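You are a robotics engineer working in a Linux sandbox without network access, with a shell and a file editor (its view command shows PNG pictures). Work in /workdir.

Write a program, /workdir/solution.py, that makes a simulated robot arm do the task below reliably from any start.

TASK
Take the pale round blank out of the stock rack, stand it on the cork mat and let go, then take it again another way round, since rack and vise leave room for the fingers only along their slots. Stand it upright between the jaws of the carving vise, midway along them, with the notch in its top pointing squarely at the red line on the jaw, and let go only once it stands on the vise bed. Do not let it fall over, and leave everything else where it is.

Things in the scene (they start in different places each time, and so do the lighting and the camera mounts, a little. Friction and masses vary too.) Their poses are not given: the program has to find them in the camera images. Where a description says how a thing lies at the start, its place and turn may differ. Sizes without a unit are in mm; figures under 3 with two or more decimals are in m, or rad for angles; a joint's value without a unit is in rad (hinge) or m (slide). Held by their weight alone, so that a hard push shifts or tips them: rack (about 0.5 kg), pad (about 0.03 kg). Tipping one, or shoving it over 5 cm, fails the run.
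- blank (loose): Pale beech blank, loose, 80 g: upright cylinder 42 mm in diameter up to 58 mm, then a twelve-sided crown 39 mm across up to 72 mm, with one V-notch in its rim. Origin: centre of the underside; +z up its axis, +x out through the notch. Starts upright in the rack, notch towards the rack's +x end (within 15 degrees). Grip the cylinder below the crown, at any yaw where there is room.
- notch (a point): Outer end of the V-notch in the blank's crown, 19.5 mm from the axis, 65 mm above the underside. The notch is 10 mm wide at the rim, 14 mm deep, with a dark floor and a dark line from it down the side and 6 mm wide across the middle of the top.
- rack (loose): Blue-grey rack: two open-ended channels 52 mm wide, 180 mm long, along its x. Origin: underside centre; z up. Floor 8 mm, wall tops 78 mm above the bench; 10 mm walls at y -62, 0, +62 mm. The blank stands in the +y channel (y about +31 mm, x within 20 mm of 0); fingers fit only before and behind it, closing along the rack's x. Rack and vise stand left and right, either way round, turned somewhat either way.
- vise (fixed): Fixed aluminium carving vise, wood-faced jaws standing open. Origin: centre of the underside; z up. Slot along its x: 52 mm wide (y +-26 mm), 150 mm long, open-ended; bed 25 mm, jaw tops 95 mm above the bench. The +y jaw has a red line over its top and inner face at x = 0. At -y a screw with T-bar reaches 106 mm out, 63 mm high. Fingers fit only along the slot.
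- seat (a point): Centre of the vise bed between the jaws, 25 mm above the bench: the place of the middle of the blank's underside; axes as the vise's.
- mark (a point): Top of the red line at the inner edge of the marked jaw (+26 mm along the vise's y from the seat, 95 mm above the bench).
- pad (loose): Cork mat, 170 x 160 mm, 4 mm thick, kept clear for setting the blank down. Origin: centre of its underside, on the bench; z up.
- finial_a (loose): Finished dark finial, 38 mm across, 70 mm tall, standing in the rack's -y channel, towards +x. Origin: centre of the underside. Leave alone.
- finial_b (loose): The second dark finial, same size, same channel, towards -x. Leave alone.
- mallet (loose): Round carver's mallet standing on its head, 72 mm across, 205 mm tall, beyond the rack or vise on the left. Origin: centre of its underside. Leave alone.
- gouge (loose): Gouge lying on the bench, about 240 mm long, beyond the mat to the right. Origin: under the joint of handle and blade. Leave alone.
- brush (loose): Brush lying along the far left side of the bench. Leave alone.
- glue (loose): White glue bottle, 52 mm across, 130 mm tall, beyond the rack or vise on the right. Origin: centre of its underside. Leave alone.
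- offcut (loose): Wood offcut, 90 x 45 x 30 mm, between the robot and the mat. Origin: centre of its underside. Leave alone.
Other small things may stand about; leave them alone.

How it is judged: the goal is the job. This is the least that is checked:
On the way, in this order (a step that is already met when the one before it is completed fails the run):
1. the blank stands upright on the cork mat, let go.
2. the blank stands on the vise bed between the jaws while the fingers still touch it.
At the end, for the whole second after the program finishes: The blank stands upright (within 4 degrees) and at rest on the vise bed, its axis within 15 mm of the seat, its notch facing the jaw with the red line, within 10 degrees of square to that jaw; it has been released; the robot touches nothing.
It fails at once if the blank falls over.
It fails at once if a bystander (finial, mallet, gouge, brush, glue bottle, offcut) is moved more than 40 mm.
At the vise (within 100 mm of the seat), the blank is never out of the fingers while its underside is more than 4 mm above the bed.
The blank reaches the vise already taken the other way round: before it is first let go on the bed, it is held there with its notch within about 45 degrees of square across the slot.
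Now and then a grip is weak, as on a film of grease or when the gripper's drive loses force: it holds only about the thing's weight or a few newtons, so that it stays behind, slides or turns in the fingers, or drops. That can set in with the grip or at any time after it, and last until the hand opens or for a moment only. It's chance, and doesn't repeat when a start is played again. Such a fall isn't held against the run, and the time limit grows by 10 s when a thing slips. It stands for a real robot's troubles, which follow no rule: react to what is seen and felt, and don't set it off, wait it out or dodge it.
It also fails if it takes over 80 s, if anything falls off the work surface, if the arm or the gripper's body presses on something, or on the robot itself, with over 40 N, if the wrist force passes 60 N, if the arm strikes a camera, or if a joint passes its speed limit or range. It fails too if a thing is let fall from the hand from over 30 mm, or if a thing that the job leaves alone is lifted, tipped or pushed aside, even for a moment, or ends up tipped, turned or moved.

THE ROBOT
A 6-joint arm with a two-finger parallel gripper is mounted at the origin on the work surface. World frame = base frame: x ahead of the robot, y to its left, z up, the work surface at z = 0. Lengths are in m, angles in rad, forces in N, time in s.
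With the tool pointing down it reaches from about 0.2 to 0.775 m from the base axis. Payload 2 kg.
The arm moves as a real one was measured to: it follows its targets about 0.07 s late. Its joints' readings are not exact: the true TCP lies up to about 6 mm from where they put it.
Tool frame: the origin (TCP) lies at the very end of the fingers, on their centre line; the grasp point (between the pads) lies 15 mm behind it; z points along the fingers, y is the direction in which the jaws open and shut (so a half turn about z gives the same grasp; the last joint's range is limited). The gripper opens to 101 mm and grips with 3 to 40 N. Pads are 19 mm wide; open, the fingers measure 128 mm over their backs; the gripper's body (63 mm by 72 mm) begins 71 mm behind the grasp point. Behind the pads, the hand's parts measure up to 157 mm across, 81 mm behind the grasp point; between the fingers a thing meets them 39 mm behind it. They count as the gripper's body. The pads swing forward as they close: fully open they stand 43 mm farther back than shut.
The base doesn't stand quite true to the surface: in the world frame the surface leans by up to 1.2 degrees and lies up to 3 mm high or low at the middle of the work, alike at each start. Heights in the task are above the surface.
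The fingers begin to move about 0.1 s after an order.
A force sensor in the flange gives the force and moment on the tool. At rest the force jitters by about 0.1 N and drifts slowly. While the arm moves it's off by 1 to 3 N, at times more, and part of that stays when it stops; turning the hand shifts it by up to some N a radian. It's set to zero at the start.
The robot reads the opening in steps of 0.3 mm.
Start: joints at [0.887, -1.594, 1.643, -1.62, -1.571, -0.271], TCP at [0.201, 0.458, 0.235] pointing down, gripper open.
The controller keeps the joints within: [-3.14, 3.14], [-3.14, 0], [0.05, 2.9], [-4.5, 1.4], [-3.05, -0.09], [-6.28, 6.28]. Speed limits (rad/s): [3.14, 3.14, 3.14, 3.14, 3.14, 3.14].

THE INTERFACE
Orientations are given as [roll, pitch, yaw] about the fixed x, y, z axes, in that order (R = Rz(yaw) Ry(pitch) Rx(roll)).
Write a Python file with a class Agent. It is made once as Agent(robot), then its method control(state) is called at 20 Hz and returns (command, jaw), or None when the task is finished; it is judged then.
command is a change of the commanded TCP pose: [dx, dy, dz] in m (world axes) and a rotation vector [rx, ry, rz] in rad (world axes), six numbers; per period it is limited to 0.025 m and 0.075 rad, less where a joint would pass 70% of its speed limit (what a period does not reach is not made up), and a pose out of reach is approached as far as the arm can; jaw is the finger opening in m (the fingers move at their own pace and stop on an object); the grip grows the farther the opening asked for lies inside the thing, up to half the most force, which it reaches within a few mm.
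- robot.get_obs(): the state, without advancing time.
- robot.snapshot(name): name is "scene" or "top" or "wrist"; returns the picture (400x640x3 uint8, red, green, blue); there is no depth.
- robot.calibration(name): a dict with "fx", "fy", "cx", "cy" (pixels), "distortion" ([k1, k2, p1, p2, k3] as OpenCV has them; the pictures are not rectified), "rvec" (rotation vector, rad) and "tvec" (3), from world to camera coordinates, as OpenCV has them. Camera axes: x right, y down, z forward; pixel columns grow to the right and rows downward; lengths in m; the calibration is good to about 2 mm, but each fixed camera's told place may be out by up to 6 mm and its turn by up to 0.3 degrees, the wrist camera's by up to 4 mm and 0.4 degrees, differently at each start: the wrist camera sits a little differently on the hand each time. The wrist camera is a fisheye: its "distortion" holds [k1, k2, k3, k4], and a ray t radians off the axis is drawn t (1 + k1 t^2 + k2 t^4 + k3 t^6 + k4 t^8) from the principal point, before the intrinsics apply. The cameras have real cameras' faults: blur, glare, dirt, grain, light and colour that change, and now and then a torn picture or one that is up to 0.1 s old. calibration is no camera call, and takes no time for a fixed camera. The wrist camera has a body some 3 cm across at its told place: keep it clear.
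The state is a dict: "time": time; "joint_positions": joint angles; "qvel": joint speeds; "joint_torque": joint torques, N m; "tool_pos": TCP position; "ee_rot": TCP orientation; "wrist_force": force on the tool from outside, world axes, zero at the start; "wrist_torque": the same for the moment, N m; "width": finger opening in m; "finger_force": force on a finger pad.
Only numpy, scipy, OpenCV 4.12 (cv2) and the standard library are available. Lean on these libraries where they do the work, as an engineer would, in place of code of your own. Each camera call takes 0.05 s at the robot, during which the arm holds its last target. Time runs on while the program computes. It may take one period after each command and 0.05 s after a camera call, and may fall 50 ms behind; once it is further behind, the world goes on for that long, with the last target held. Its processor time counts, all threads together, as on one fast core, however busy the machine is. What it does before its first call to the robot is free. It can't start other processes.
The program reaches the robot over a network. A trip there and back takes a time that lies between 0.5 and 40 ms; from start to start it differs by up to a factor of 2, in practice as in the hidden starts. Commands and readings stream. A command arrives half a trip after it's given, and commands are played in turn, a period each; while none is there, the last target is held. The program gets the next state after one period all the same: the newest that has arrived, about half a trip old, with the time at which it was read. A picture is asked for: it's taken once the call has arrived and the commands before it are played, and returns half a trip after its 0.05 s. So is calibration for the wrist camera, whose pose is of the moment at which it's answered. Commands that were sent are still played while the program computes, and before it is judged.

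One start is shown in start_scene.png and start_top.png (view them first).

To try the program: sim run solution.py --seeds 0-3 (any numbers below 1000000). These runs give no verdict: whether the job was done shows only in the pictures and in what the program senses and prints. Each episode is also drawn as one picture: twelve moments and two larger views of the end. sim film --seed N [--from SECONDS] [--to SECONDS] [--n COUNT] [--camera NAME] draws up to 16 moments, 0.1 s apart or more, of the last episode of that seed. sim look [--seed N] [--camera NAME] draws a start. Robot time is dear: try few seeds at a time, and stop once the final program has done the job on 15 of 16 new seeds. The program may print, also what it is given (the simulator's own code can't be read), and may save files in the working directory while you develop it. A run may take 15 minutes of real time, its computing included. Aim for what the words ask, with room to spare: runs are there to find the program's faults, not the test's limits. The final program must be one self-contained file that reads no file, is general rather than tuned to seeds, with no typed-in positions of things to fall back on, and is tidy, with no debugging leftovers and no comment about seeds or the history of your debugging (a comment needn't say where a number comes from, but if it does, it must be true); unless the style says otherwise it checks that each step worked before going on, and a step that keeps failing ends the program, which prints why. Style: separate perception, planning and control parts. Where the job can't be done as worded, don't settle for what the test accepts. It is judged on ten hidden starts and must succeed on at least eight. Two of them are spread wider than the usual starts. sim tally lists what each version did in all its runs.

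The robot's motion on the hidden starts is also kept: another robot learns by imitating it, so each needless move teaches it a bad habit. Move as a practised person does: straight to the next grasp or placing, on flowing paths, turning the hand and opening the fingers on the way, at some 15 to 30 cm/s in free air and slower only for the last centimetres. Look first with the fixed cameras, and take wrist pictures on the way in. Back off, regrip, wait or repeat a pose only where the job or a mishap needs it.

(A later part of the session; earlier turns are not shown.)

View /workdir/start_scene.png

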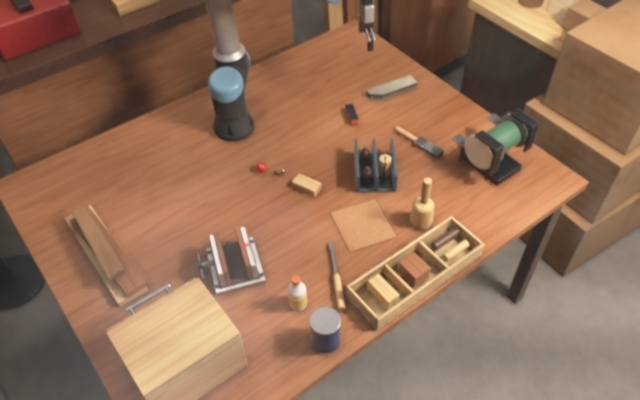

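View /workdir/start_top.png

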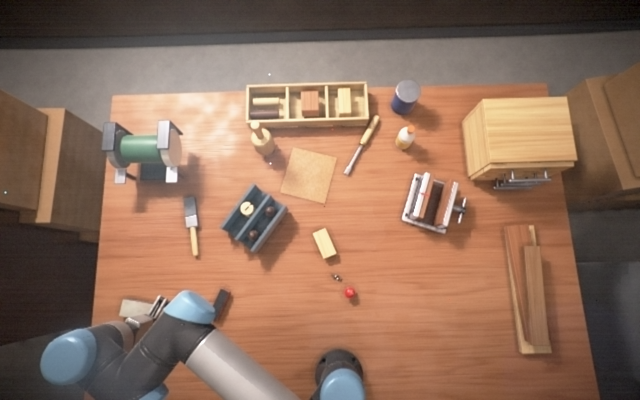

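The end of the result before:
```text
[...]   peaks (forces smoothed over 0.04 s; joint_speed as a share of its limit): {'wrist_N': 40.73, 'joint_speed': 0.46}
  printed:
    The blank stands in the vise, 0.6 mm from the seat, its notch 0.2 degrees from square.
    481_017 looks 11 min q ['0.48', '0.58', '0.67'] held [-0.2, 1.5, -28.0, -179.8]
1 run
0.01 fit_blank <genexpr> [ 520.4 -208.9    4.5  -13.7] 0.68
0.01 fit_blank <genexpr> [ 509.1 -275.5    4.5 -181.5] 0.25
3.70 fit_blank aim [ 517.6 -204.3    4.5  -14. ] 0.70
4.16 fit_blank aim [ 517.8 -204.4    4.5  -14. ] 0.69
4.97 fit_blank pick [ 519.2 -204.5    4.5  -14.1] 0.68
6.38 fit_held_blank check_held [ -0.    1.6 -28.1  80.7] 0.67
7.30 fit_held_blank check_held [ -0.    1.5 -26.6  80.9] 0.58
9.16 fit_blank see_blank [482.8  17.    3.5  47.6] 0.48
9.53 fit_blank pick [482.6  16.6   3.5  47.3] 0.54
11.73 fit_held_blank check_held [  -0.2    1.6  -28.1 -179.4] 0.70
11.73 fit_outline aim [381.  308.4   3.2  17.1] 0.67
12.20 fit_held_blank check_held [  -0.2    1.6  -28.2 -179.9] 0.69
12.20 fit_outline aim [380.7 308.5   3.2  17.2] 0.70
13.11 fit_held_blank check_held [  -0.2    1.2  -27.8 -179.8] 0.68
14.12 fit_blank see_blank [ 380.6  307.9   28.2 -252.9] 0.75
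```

```bash
cd /workdir; sim run solution.py --seeds 1000-1007
```

```text
seed 1000: ran (15.95 s, 0.27 s of it while the program computed)
  peaks (forces smoothed over 0.04 s; joint_speed as a share of its limit): {'wrist_N': 10.04, 'joint_speed': 0.45}
  printed:
    The blank stands in the vise, 1.4 mm from the seat, its notch 0.4 degrees from square.
seed 1001: ran (16.95 s, 0.2 s of it while the program computed)
  peaks (forces smoothed over 0.04 s; joint_speed as a share of its limit): {'wrist_N': 11.89, 'joint_speed': 0.45}
  printed:
    The blank stands in the vise, 0.9 mm from the seat, its notch 0.1 degrees from square.
seed 1002: ran (16.29 s, 0.27 s of it while the program computed)
  peaks (forces smoothed over 0.04 s; joint_speed as a share of its limit): {'wrist_N': 9.58, 'joint_speed': 0.46}
  printed:
    The blank stands in the vise, 1.0 mm from the seat, its notch 0.2 degrees from square.
seed 1003: ran (15.47 s, 0.46 s of it while the program computed)
  peaks (forces smoothed over 0.04 s; joint_speed as a share of its limit): {'wrist_N': 11.33, 'joint_speed': 0.44}
  printed:
    The blank stands in the vise, 0.3 mm from the seat, its notch 0.3 degrees from square.
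seed 1004: ran (17.23 s, 0.32 s of it while the program computed)
  peaks (forces smoothed over 0.04 s; joint_speed as a share of its limit): {'wrist_N': 12.43, 'joint_speed': 0.46}
  printed:
    The blank stands in the vise, 0.7 mm from the seat, its notch 0.2 degrees from square.
seed 1005: ran (17.02 s, 0.27 s of it while the program computed)
  peaks (forces smoothed over 0.04 s; joint_speed as a share of its limit): {'wrist_N': 10.29, 'joint_speed': 0.51}
  printed:
    The blank stands in the vise, 1.6 mm from the seat, its notch 1.1 degrees from square.
seed 1006: ran (15.92 s, 0.2 s of it while the program computed)
  peaks (forces smoothed over 0.04 s; joint_speed as a share of its limit): {'wrist_N': 15.55, 'joint_speed': 0.46}
  printed:
    The blank stands in the vise, 0.5 mm from the seat, its notch 1.2 degrees from square.
seed 1007: ran (15.1 s, 0.21 s of it while the program computed)
  peaks (forces smoothed over 0.04 s; joint_speed as a share of its limit): {'wrist_N': 16.17, 'joint_speed': 0.44}
  printed:
    The blank stands in the vise, 0.6 mm from the seat, its notch 0.2 degrees from square.
seed 1000 drawn, picture: /workdir/pics/film_37_1000.png
seed 1001 drawn, picture: /workdir/pics/film_37_1001.png
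seed 1002 drawn, picture: /workdir/pics/film_37_1002.png
seed 1003 drawn, picture: /workdir/pics/film_37_1003.png
seed 1004 drawn, picture: /workdir/pics/film_37_1004.png
seed 1005 drawn, picture: /workdir/pics/film_37_1005.png
seed 1006 drawn, picture: /workdir/pics/film_37_1006.png
seed 1007 drawn, picture: /workdir/pics/film_37_1007.png
8 run
```

```bash
cd /workdir; sim run solution.py --seeds 1008-1015 | grep -v drawn; sim tally; python3 - <<'E'
import cv2,glob,numpy as np
T=[]
for s in range(1000,1016):
    im=cv2.imread(sorted(glob.glob(f'pics/film_*_{s}.png'))[-1])
    a=cv2.resize(im[835:945,250:370],None,fx=2,fy=2,interpolation=cv2.INTER_CUBIC);b=cv2.resize(im[790:1010,740:1080],(240,155))
    T.append(np.vstack([a,b]))
cv2.imwrite('pics/a.png',np.vstack([np.hstack(T[:8]),np.hstack(T[8:])]))
E
```

View /workdir/pics/a.png

```text
seed 1008: ran (18.02 s, 0.37 s of it while the program computed)
  peaks (forces smoothed over 0.04 s; joint_speed as a share of its limit): {'wrist_N': 10.54, 'joint_speed': 0.58}
  printed:
    The blank stands in the vise, 2.0 mm from the seat, its notch 0.6 degrees from square.
seed 1009: ran (17.3 s, 0.42 s of it while the program computed)
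  peaks (forces smoothed over 0.04 s; joint_speed as a share of its limit): {'wrist_N': 17.12, 'joint_speed': 0.44}
  printed:
    The blank stands in the vise, 0.3 mm from the seat, its notch 1.2 degrees from square.
seed 1010: ran (16.59 s, 0.37 s of it while the program computed)
  peaks (forces smoothed over 0.04 s; joint_speed as a share of its limit): {'wrist_N': 12.34, 'joint_speed': 0.58}
  printed:
    The blank stands in the vise, 1.3 mm from the seat, its notch 0.2 degrees from square.
seed 1011: ran (16.01 s, 0.47 s of it while the program computed)
  peaks (forces smoothed over 0.04 s; joint_speed as a share of its limit): {'wrist_N': 19.91, 'joint_speed': 0.45}
  printed:
    The blank stands in the vise, 0.4 mm from the seat, its notch 2.6 degrees from square.
seed 1012: ran (15.83 s, 0.27 s of it while the program computed)
  peaks (forces smoothed over 0.04 s; joint_speed as a share of its limit): {'wrist_N': 14.68, 'joint_speed': 0.45}
  printed:
    The blank stands in the vise, 0.5 mm from the seat, its notch 0.5 degrees from square.
seed 1013: ran (16.21 s, 0.28 s of it while the program computed)
  peaks (forces smoothed over 0.04 s; joint_speed as a share of its limit): {'wrist_N': 10.96, 'joint_speed': 0.44}
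  printed:
    The blank stands in the vise, 0.9 mm from the seat, its notch 0.2 degrees from square.
seed 1014: ran (15.66 s, 0.31 s of it while the program computed)
  peaks (forces smoothed over 0.04 s; joint_speed as a share of its limit): {'wrist_N': 11.47, 'joint_speed': 0.44}
  printed:
    The blank stands in the vise, 0.6 mm from the seat, its notch 0.8 degrees from square.
seed 1015: ran (15.34 s, 0.33 s of it while the program computed)
  peaks (forces smoothed over 0.04 s; joint_speed as a share of its limit): {'wrist_N': 21.93, 'joint_speed': 0.44}
  printed:
    The blank stands in the vise, 0.0 mm from the seat, its notch 0.1 degrees from square.
8 run
versions 1-4: 11 runs
version 5, dev/rec.py: 8 runs, on seeds 8-15; peak wrist force 15 N, highest fall 0 mm, largest shift of a thing to be left alone 0 mm
version 6, dev/inj_a.py: 1 runs, on seeds 3; peak wrist force 10 N, highest fall 0 mm, largest shift of a thing to be left alone 0 mm
version 7, dev/inj_b.py: 1 runs, on seeds 5; peak wrist force 10 N, highest fall 0 mm, largest shift of a thing to be left alone 0 mm
version 8, dev/inj_a.py: 1 runs, on seeds 3; peak wrist force 44 N, highest fall 0 mm, largest shift of a thing to be left alone 1 mm
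version 9, dev/inj_c.py: 1 runs, on seeds 9; peak wrist force 66 N, highest fall 0 mm, largest shift of a thing to be left alone 7 mm
version 10, dev/inj_b.py: 1 runs, on seeds 5; peak wrist force 4 N, highest fall 0 mm, largest shift of a thing to be left alone 0 mm
version 11, dev/inj_a.py: 1 runs, on seeds 3; peak wrist force 9 N, highest fall 0 mm, largest shift of a thing to be left alone 0 mm
version 12, dev/inj_c.py: 1 runs, on seeds 9; peak wrist force 18 N, highest fall 0 mm, largest shift of a thing to be left alone 0 mm
version 13, dev/inj_d.py: 1 runs, on seeds 5; peak wrist force 13 N, highest fall 3 mm, largest shift of a thing to be left alone 0 mm
version 14, dev/inj_a.py: 1 runs, on seeds 8; peak wrist force 21 N, highest fall 0 mm, largest shift of a thing to be left alone 0 mm
version 15, dev/inj_a.py: 1 runs, on seeds 8; peak wrist force 41 N, highest fall 0 mm, largest shift of a thing to be left alone 0 mm
version 16, solution.py as it stands: 16 runs, on seeds 1000-1015; peak wrist force 22 N, highest fall 0 mm, largest shift of a thing to be left alone 31 mm
```

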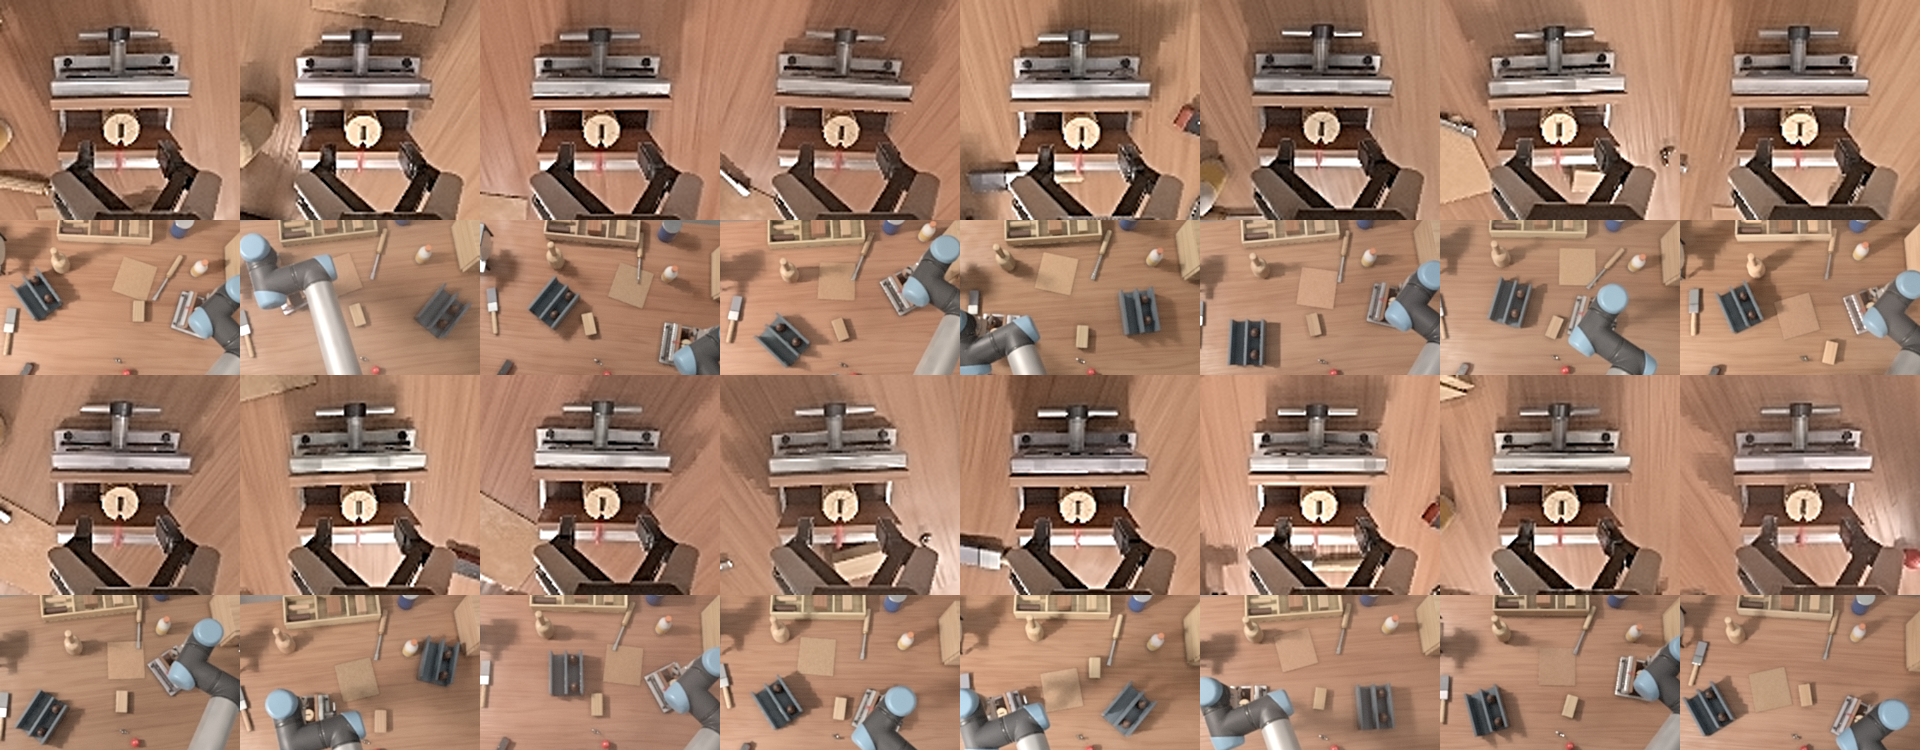

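```bash
cd /workdir; sim film --seed 1002 --from 5.5 --to 11.5 --n 12 --camera wrist; sim look --seed 1002 --camera top
```

View /workdir/pics/film_37_1002.png

```text
picture: /workdir/pics/part_2_1002.png
picture: /workdir/pics/look_71.png
```

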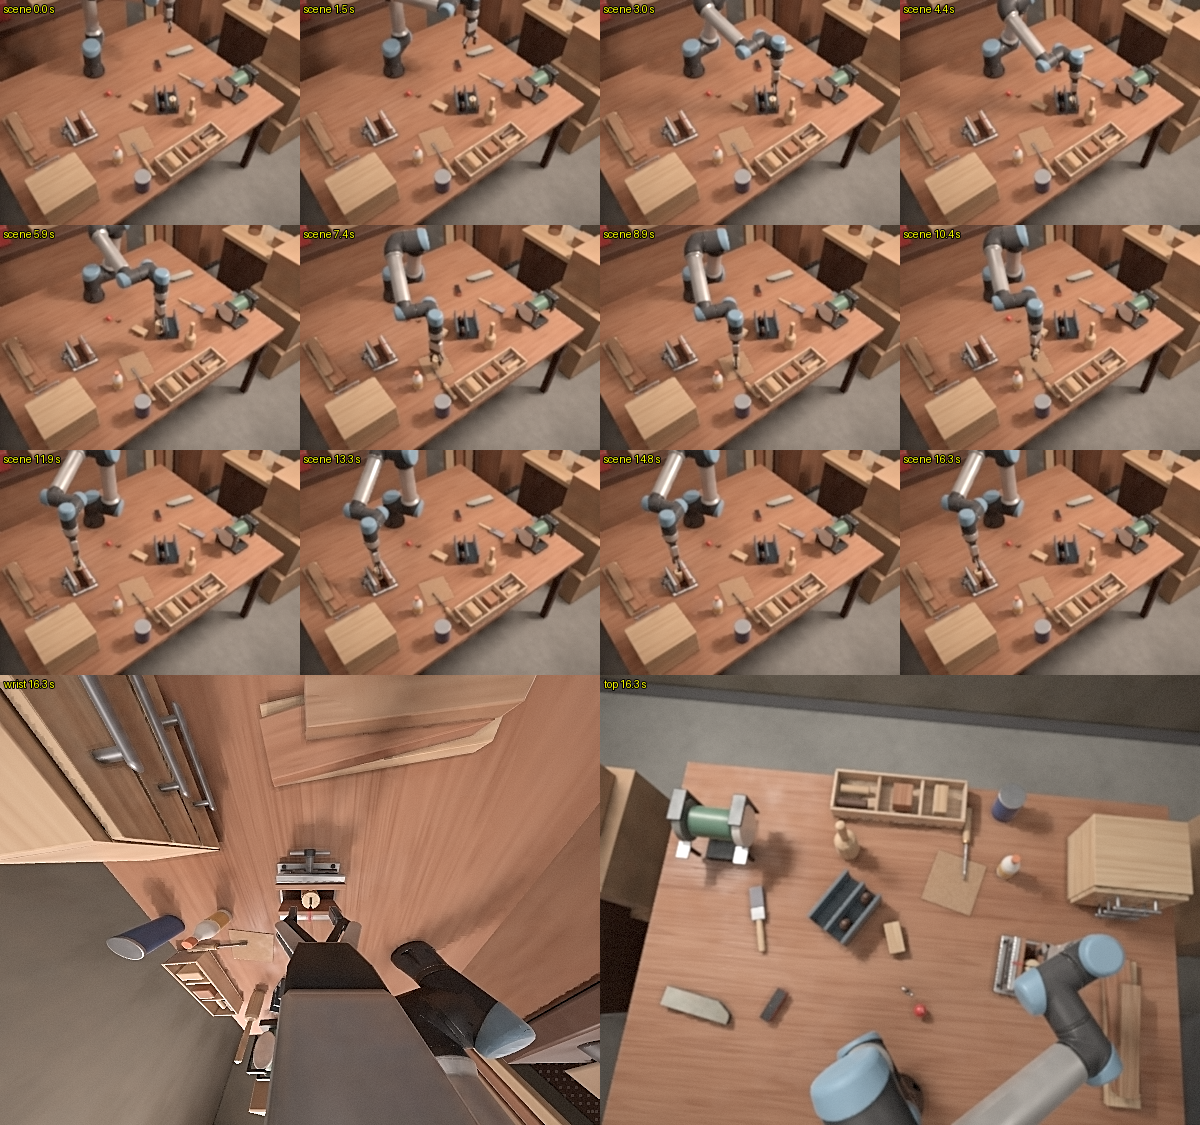

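```bash
cd /workdir; python3 - <<'E'
import cv2,glob,numpy as np
T=[]
for s in range(1000,1016):
    im=cv2.imread(sorted(glob.glob(f'pics/film_*_{s}.png'))[-1]).astype(int)
    a=im[0:225,0:300];b=im[450:675,900:1200]
    d=np.clip(128+2*(b-a),0,255).astype('u1')[40:210,20:280]
    d=cv2.resize(d,None,fx=1.8,fy=1.8,interpolation=cv2.INTER_CUBIC);cv2.putText(d,str(s),(5,20),0,.7,(0,0,255),2);T.append(d)
cv2.imwrite('pics/a.png',np.vstack([np.hstack(T[i:i+4]) for i in range(0,16,4)]))
E
```

View /workdir/pics/a.png

View /workdir/pics/part_2_1002.png

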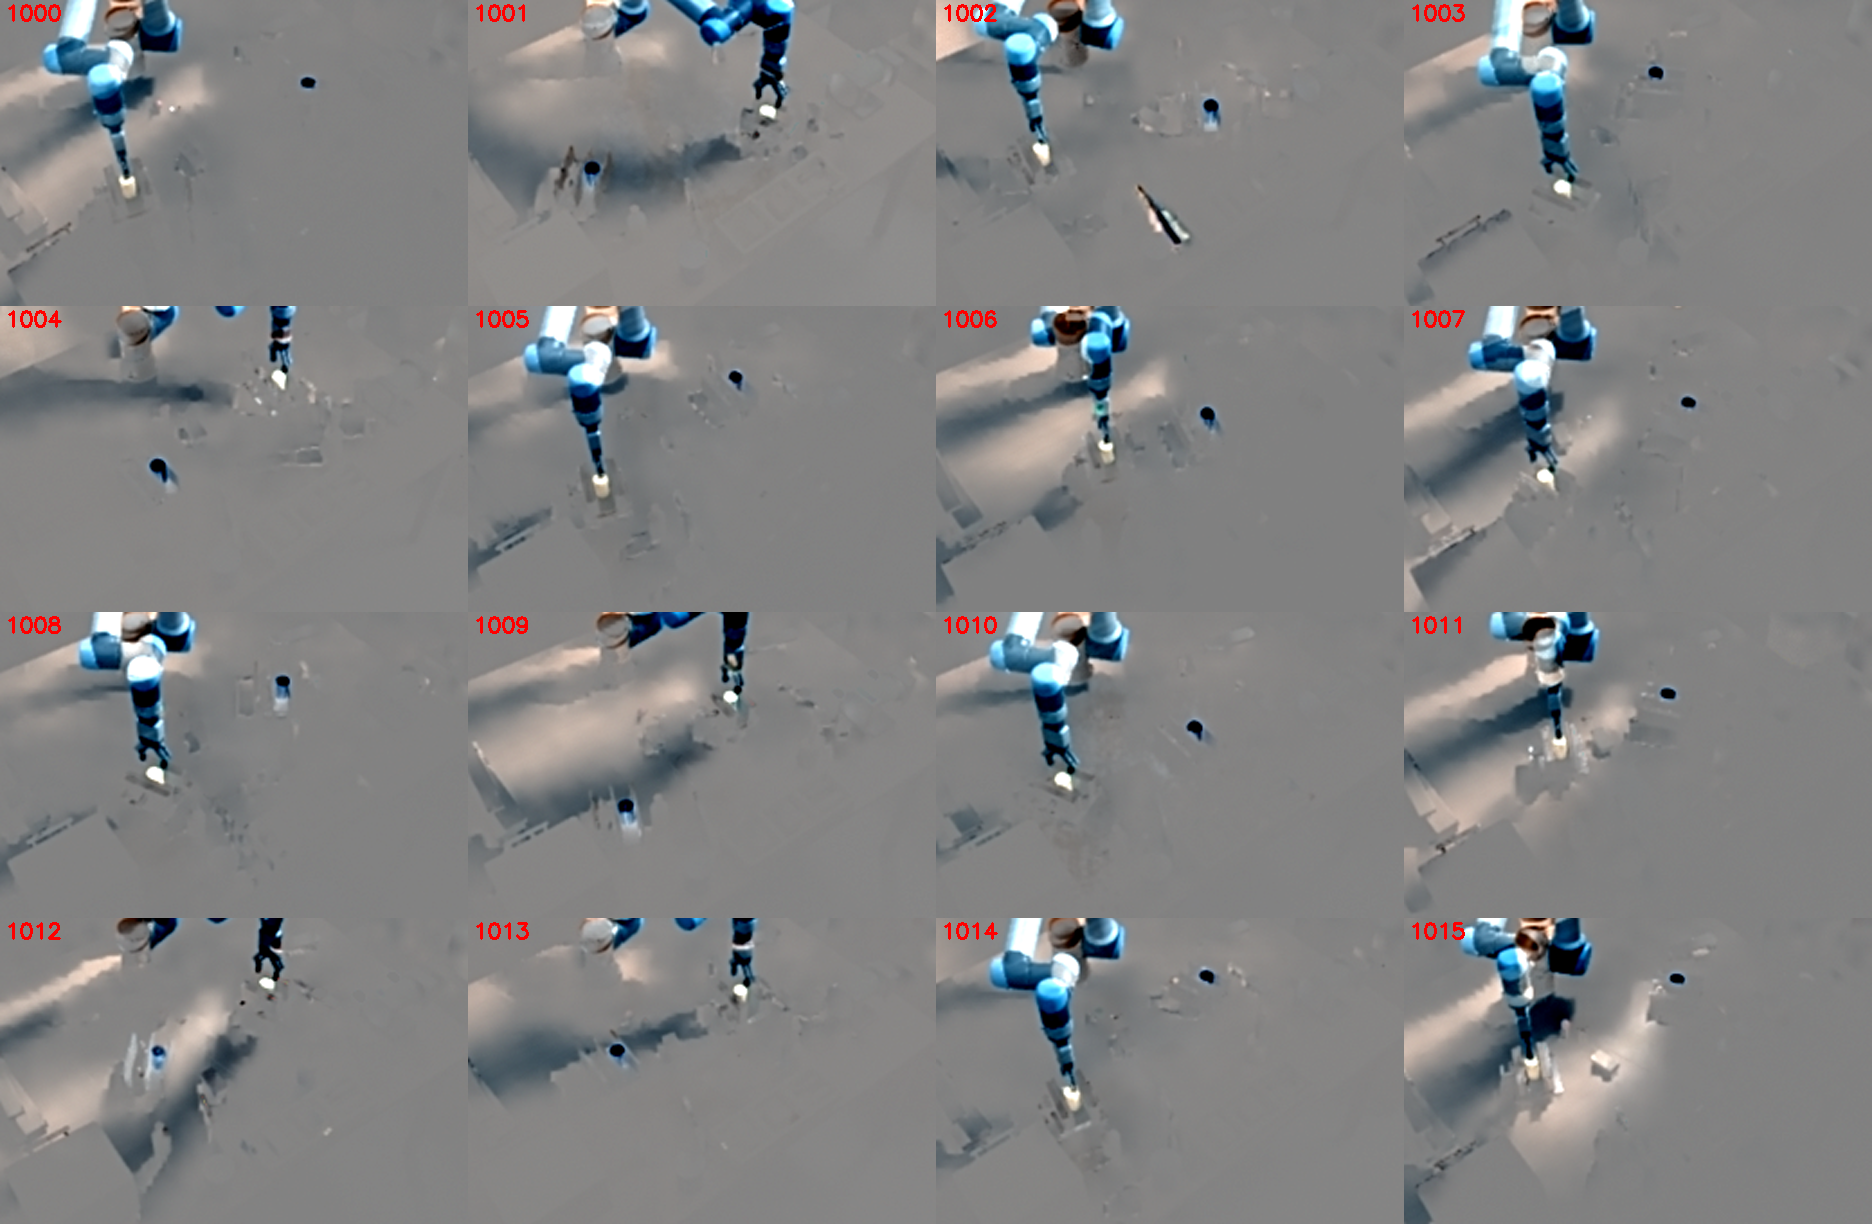

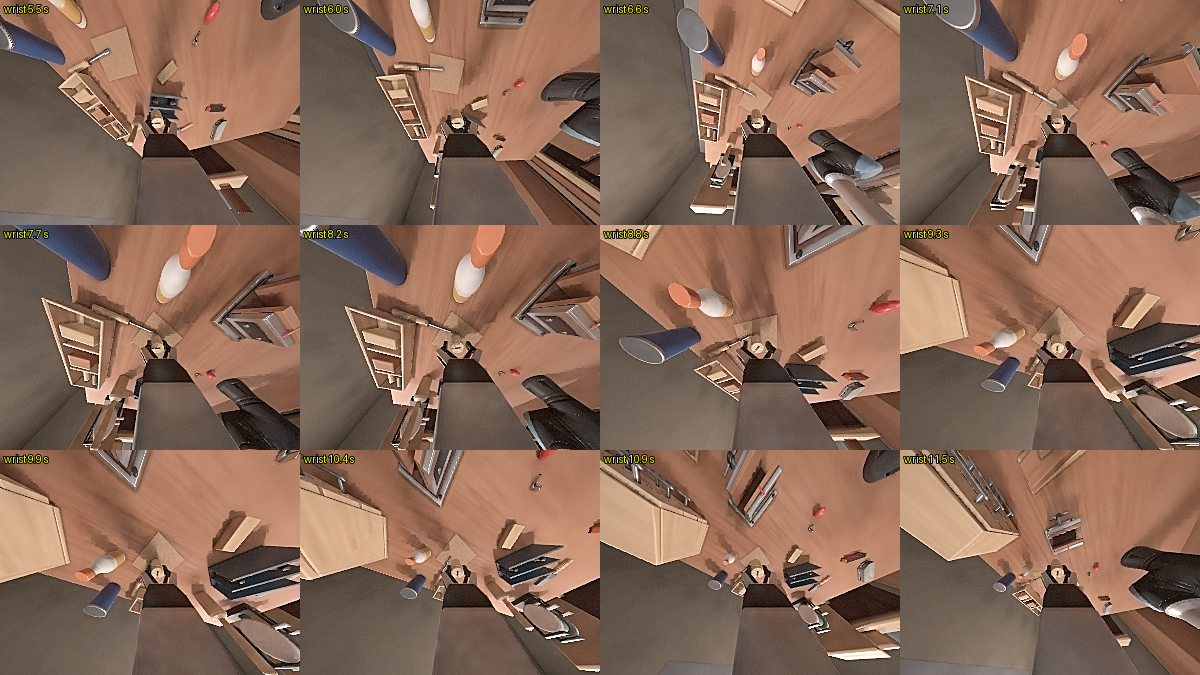

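```bash
cd /workdir; a=$(sim film --seed 1002 --from 0 --to 15 --n 16 --camera scene | sed 's/picture: //'); python3 - <<E
import cv2,numpy as np
im=cv2.imread('$a');print(im.shape)
T=[im[r*225:(r+1)*225,c*300:(c+1)*300].astype(int) for r in range(4) for c in range(4)]
O=[]
for k,t in enumerate(T):
    o=np.hstack([t[115:190,110:180],np.clip(128+2*(t-T[0]),0,255)[115:190,110:180]]).astype('u1');o=cv2.resize(o,None,fx=3.2,fy=3.2,interpolation=cv2.INTER_CUBIC);cv2.putText(o,'%d s'%k,(5,20),0,.7,(0,255,255),2);O.append(o)
cv2.imwrite('pics/a.png',np.vstack([np.hstack(O[i:i+4]) for i in range(0,16,4)]))
E
```

View /workdir/pics/a.png

```text
(900, 1200, 3)
```

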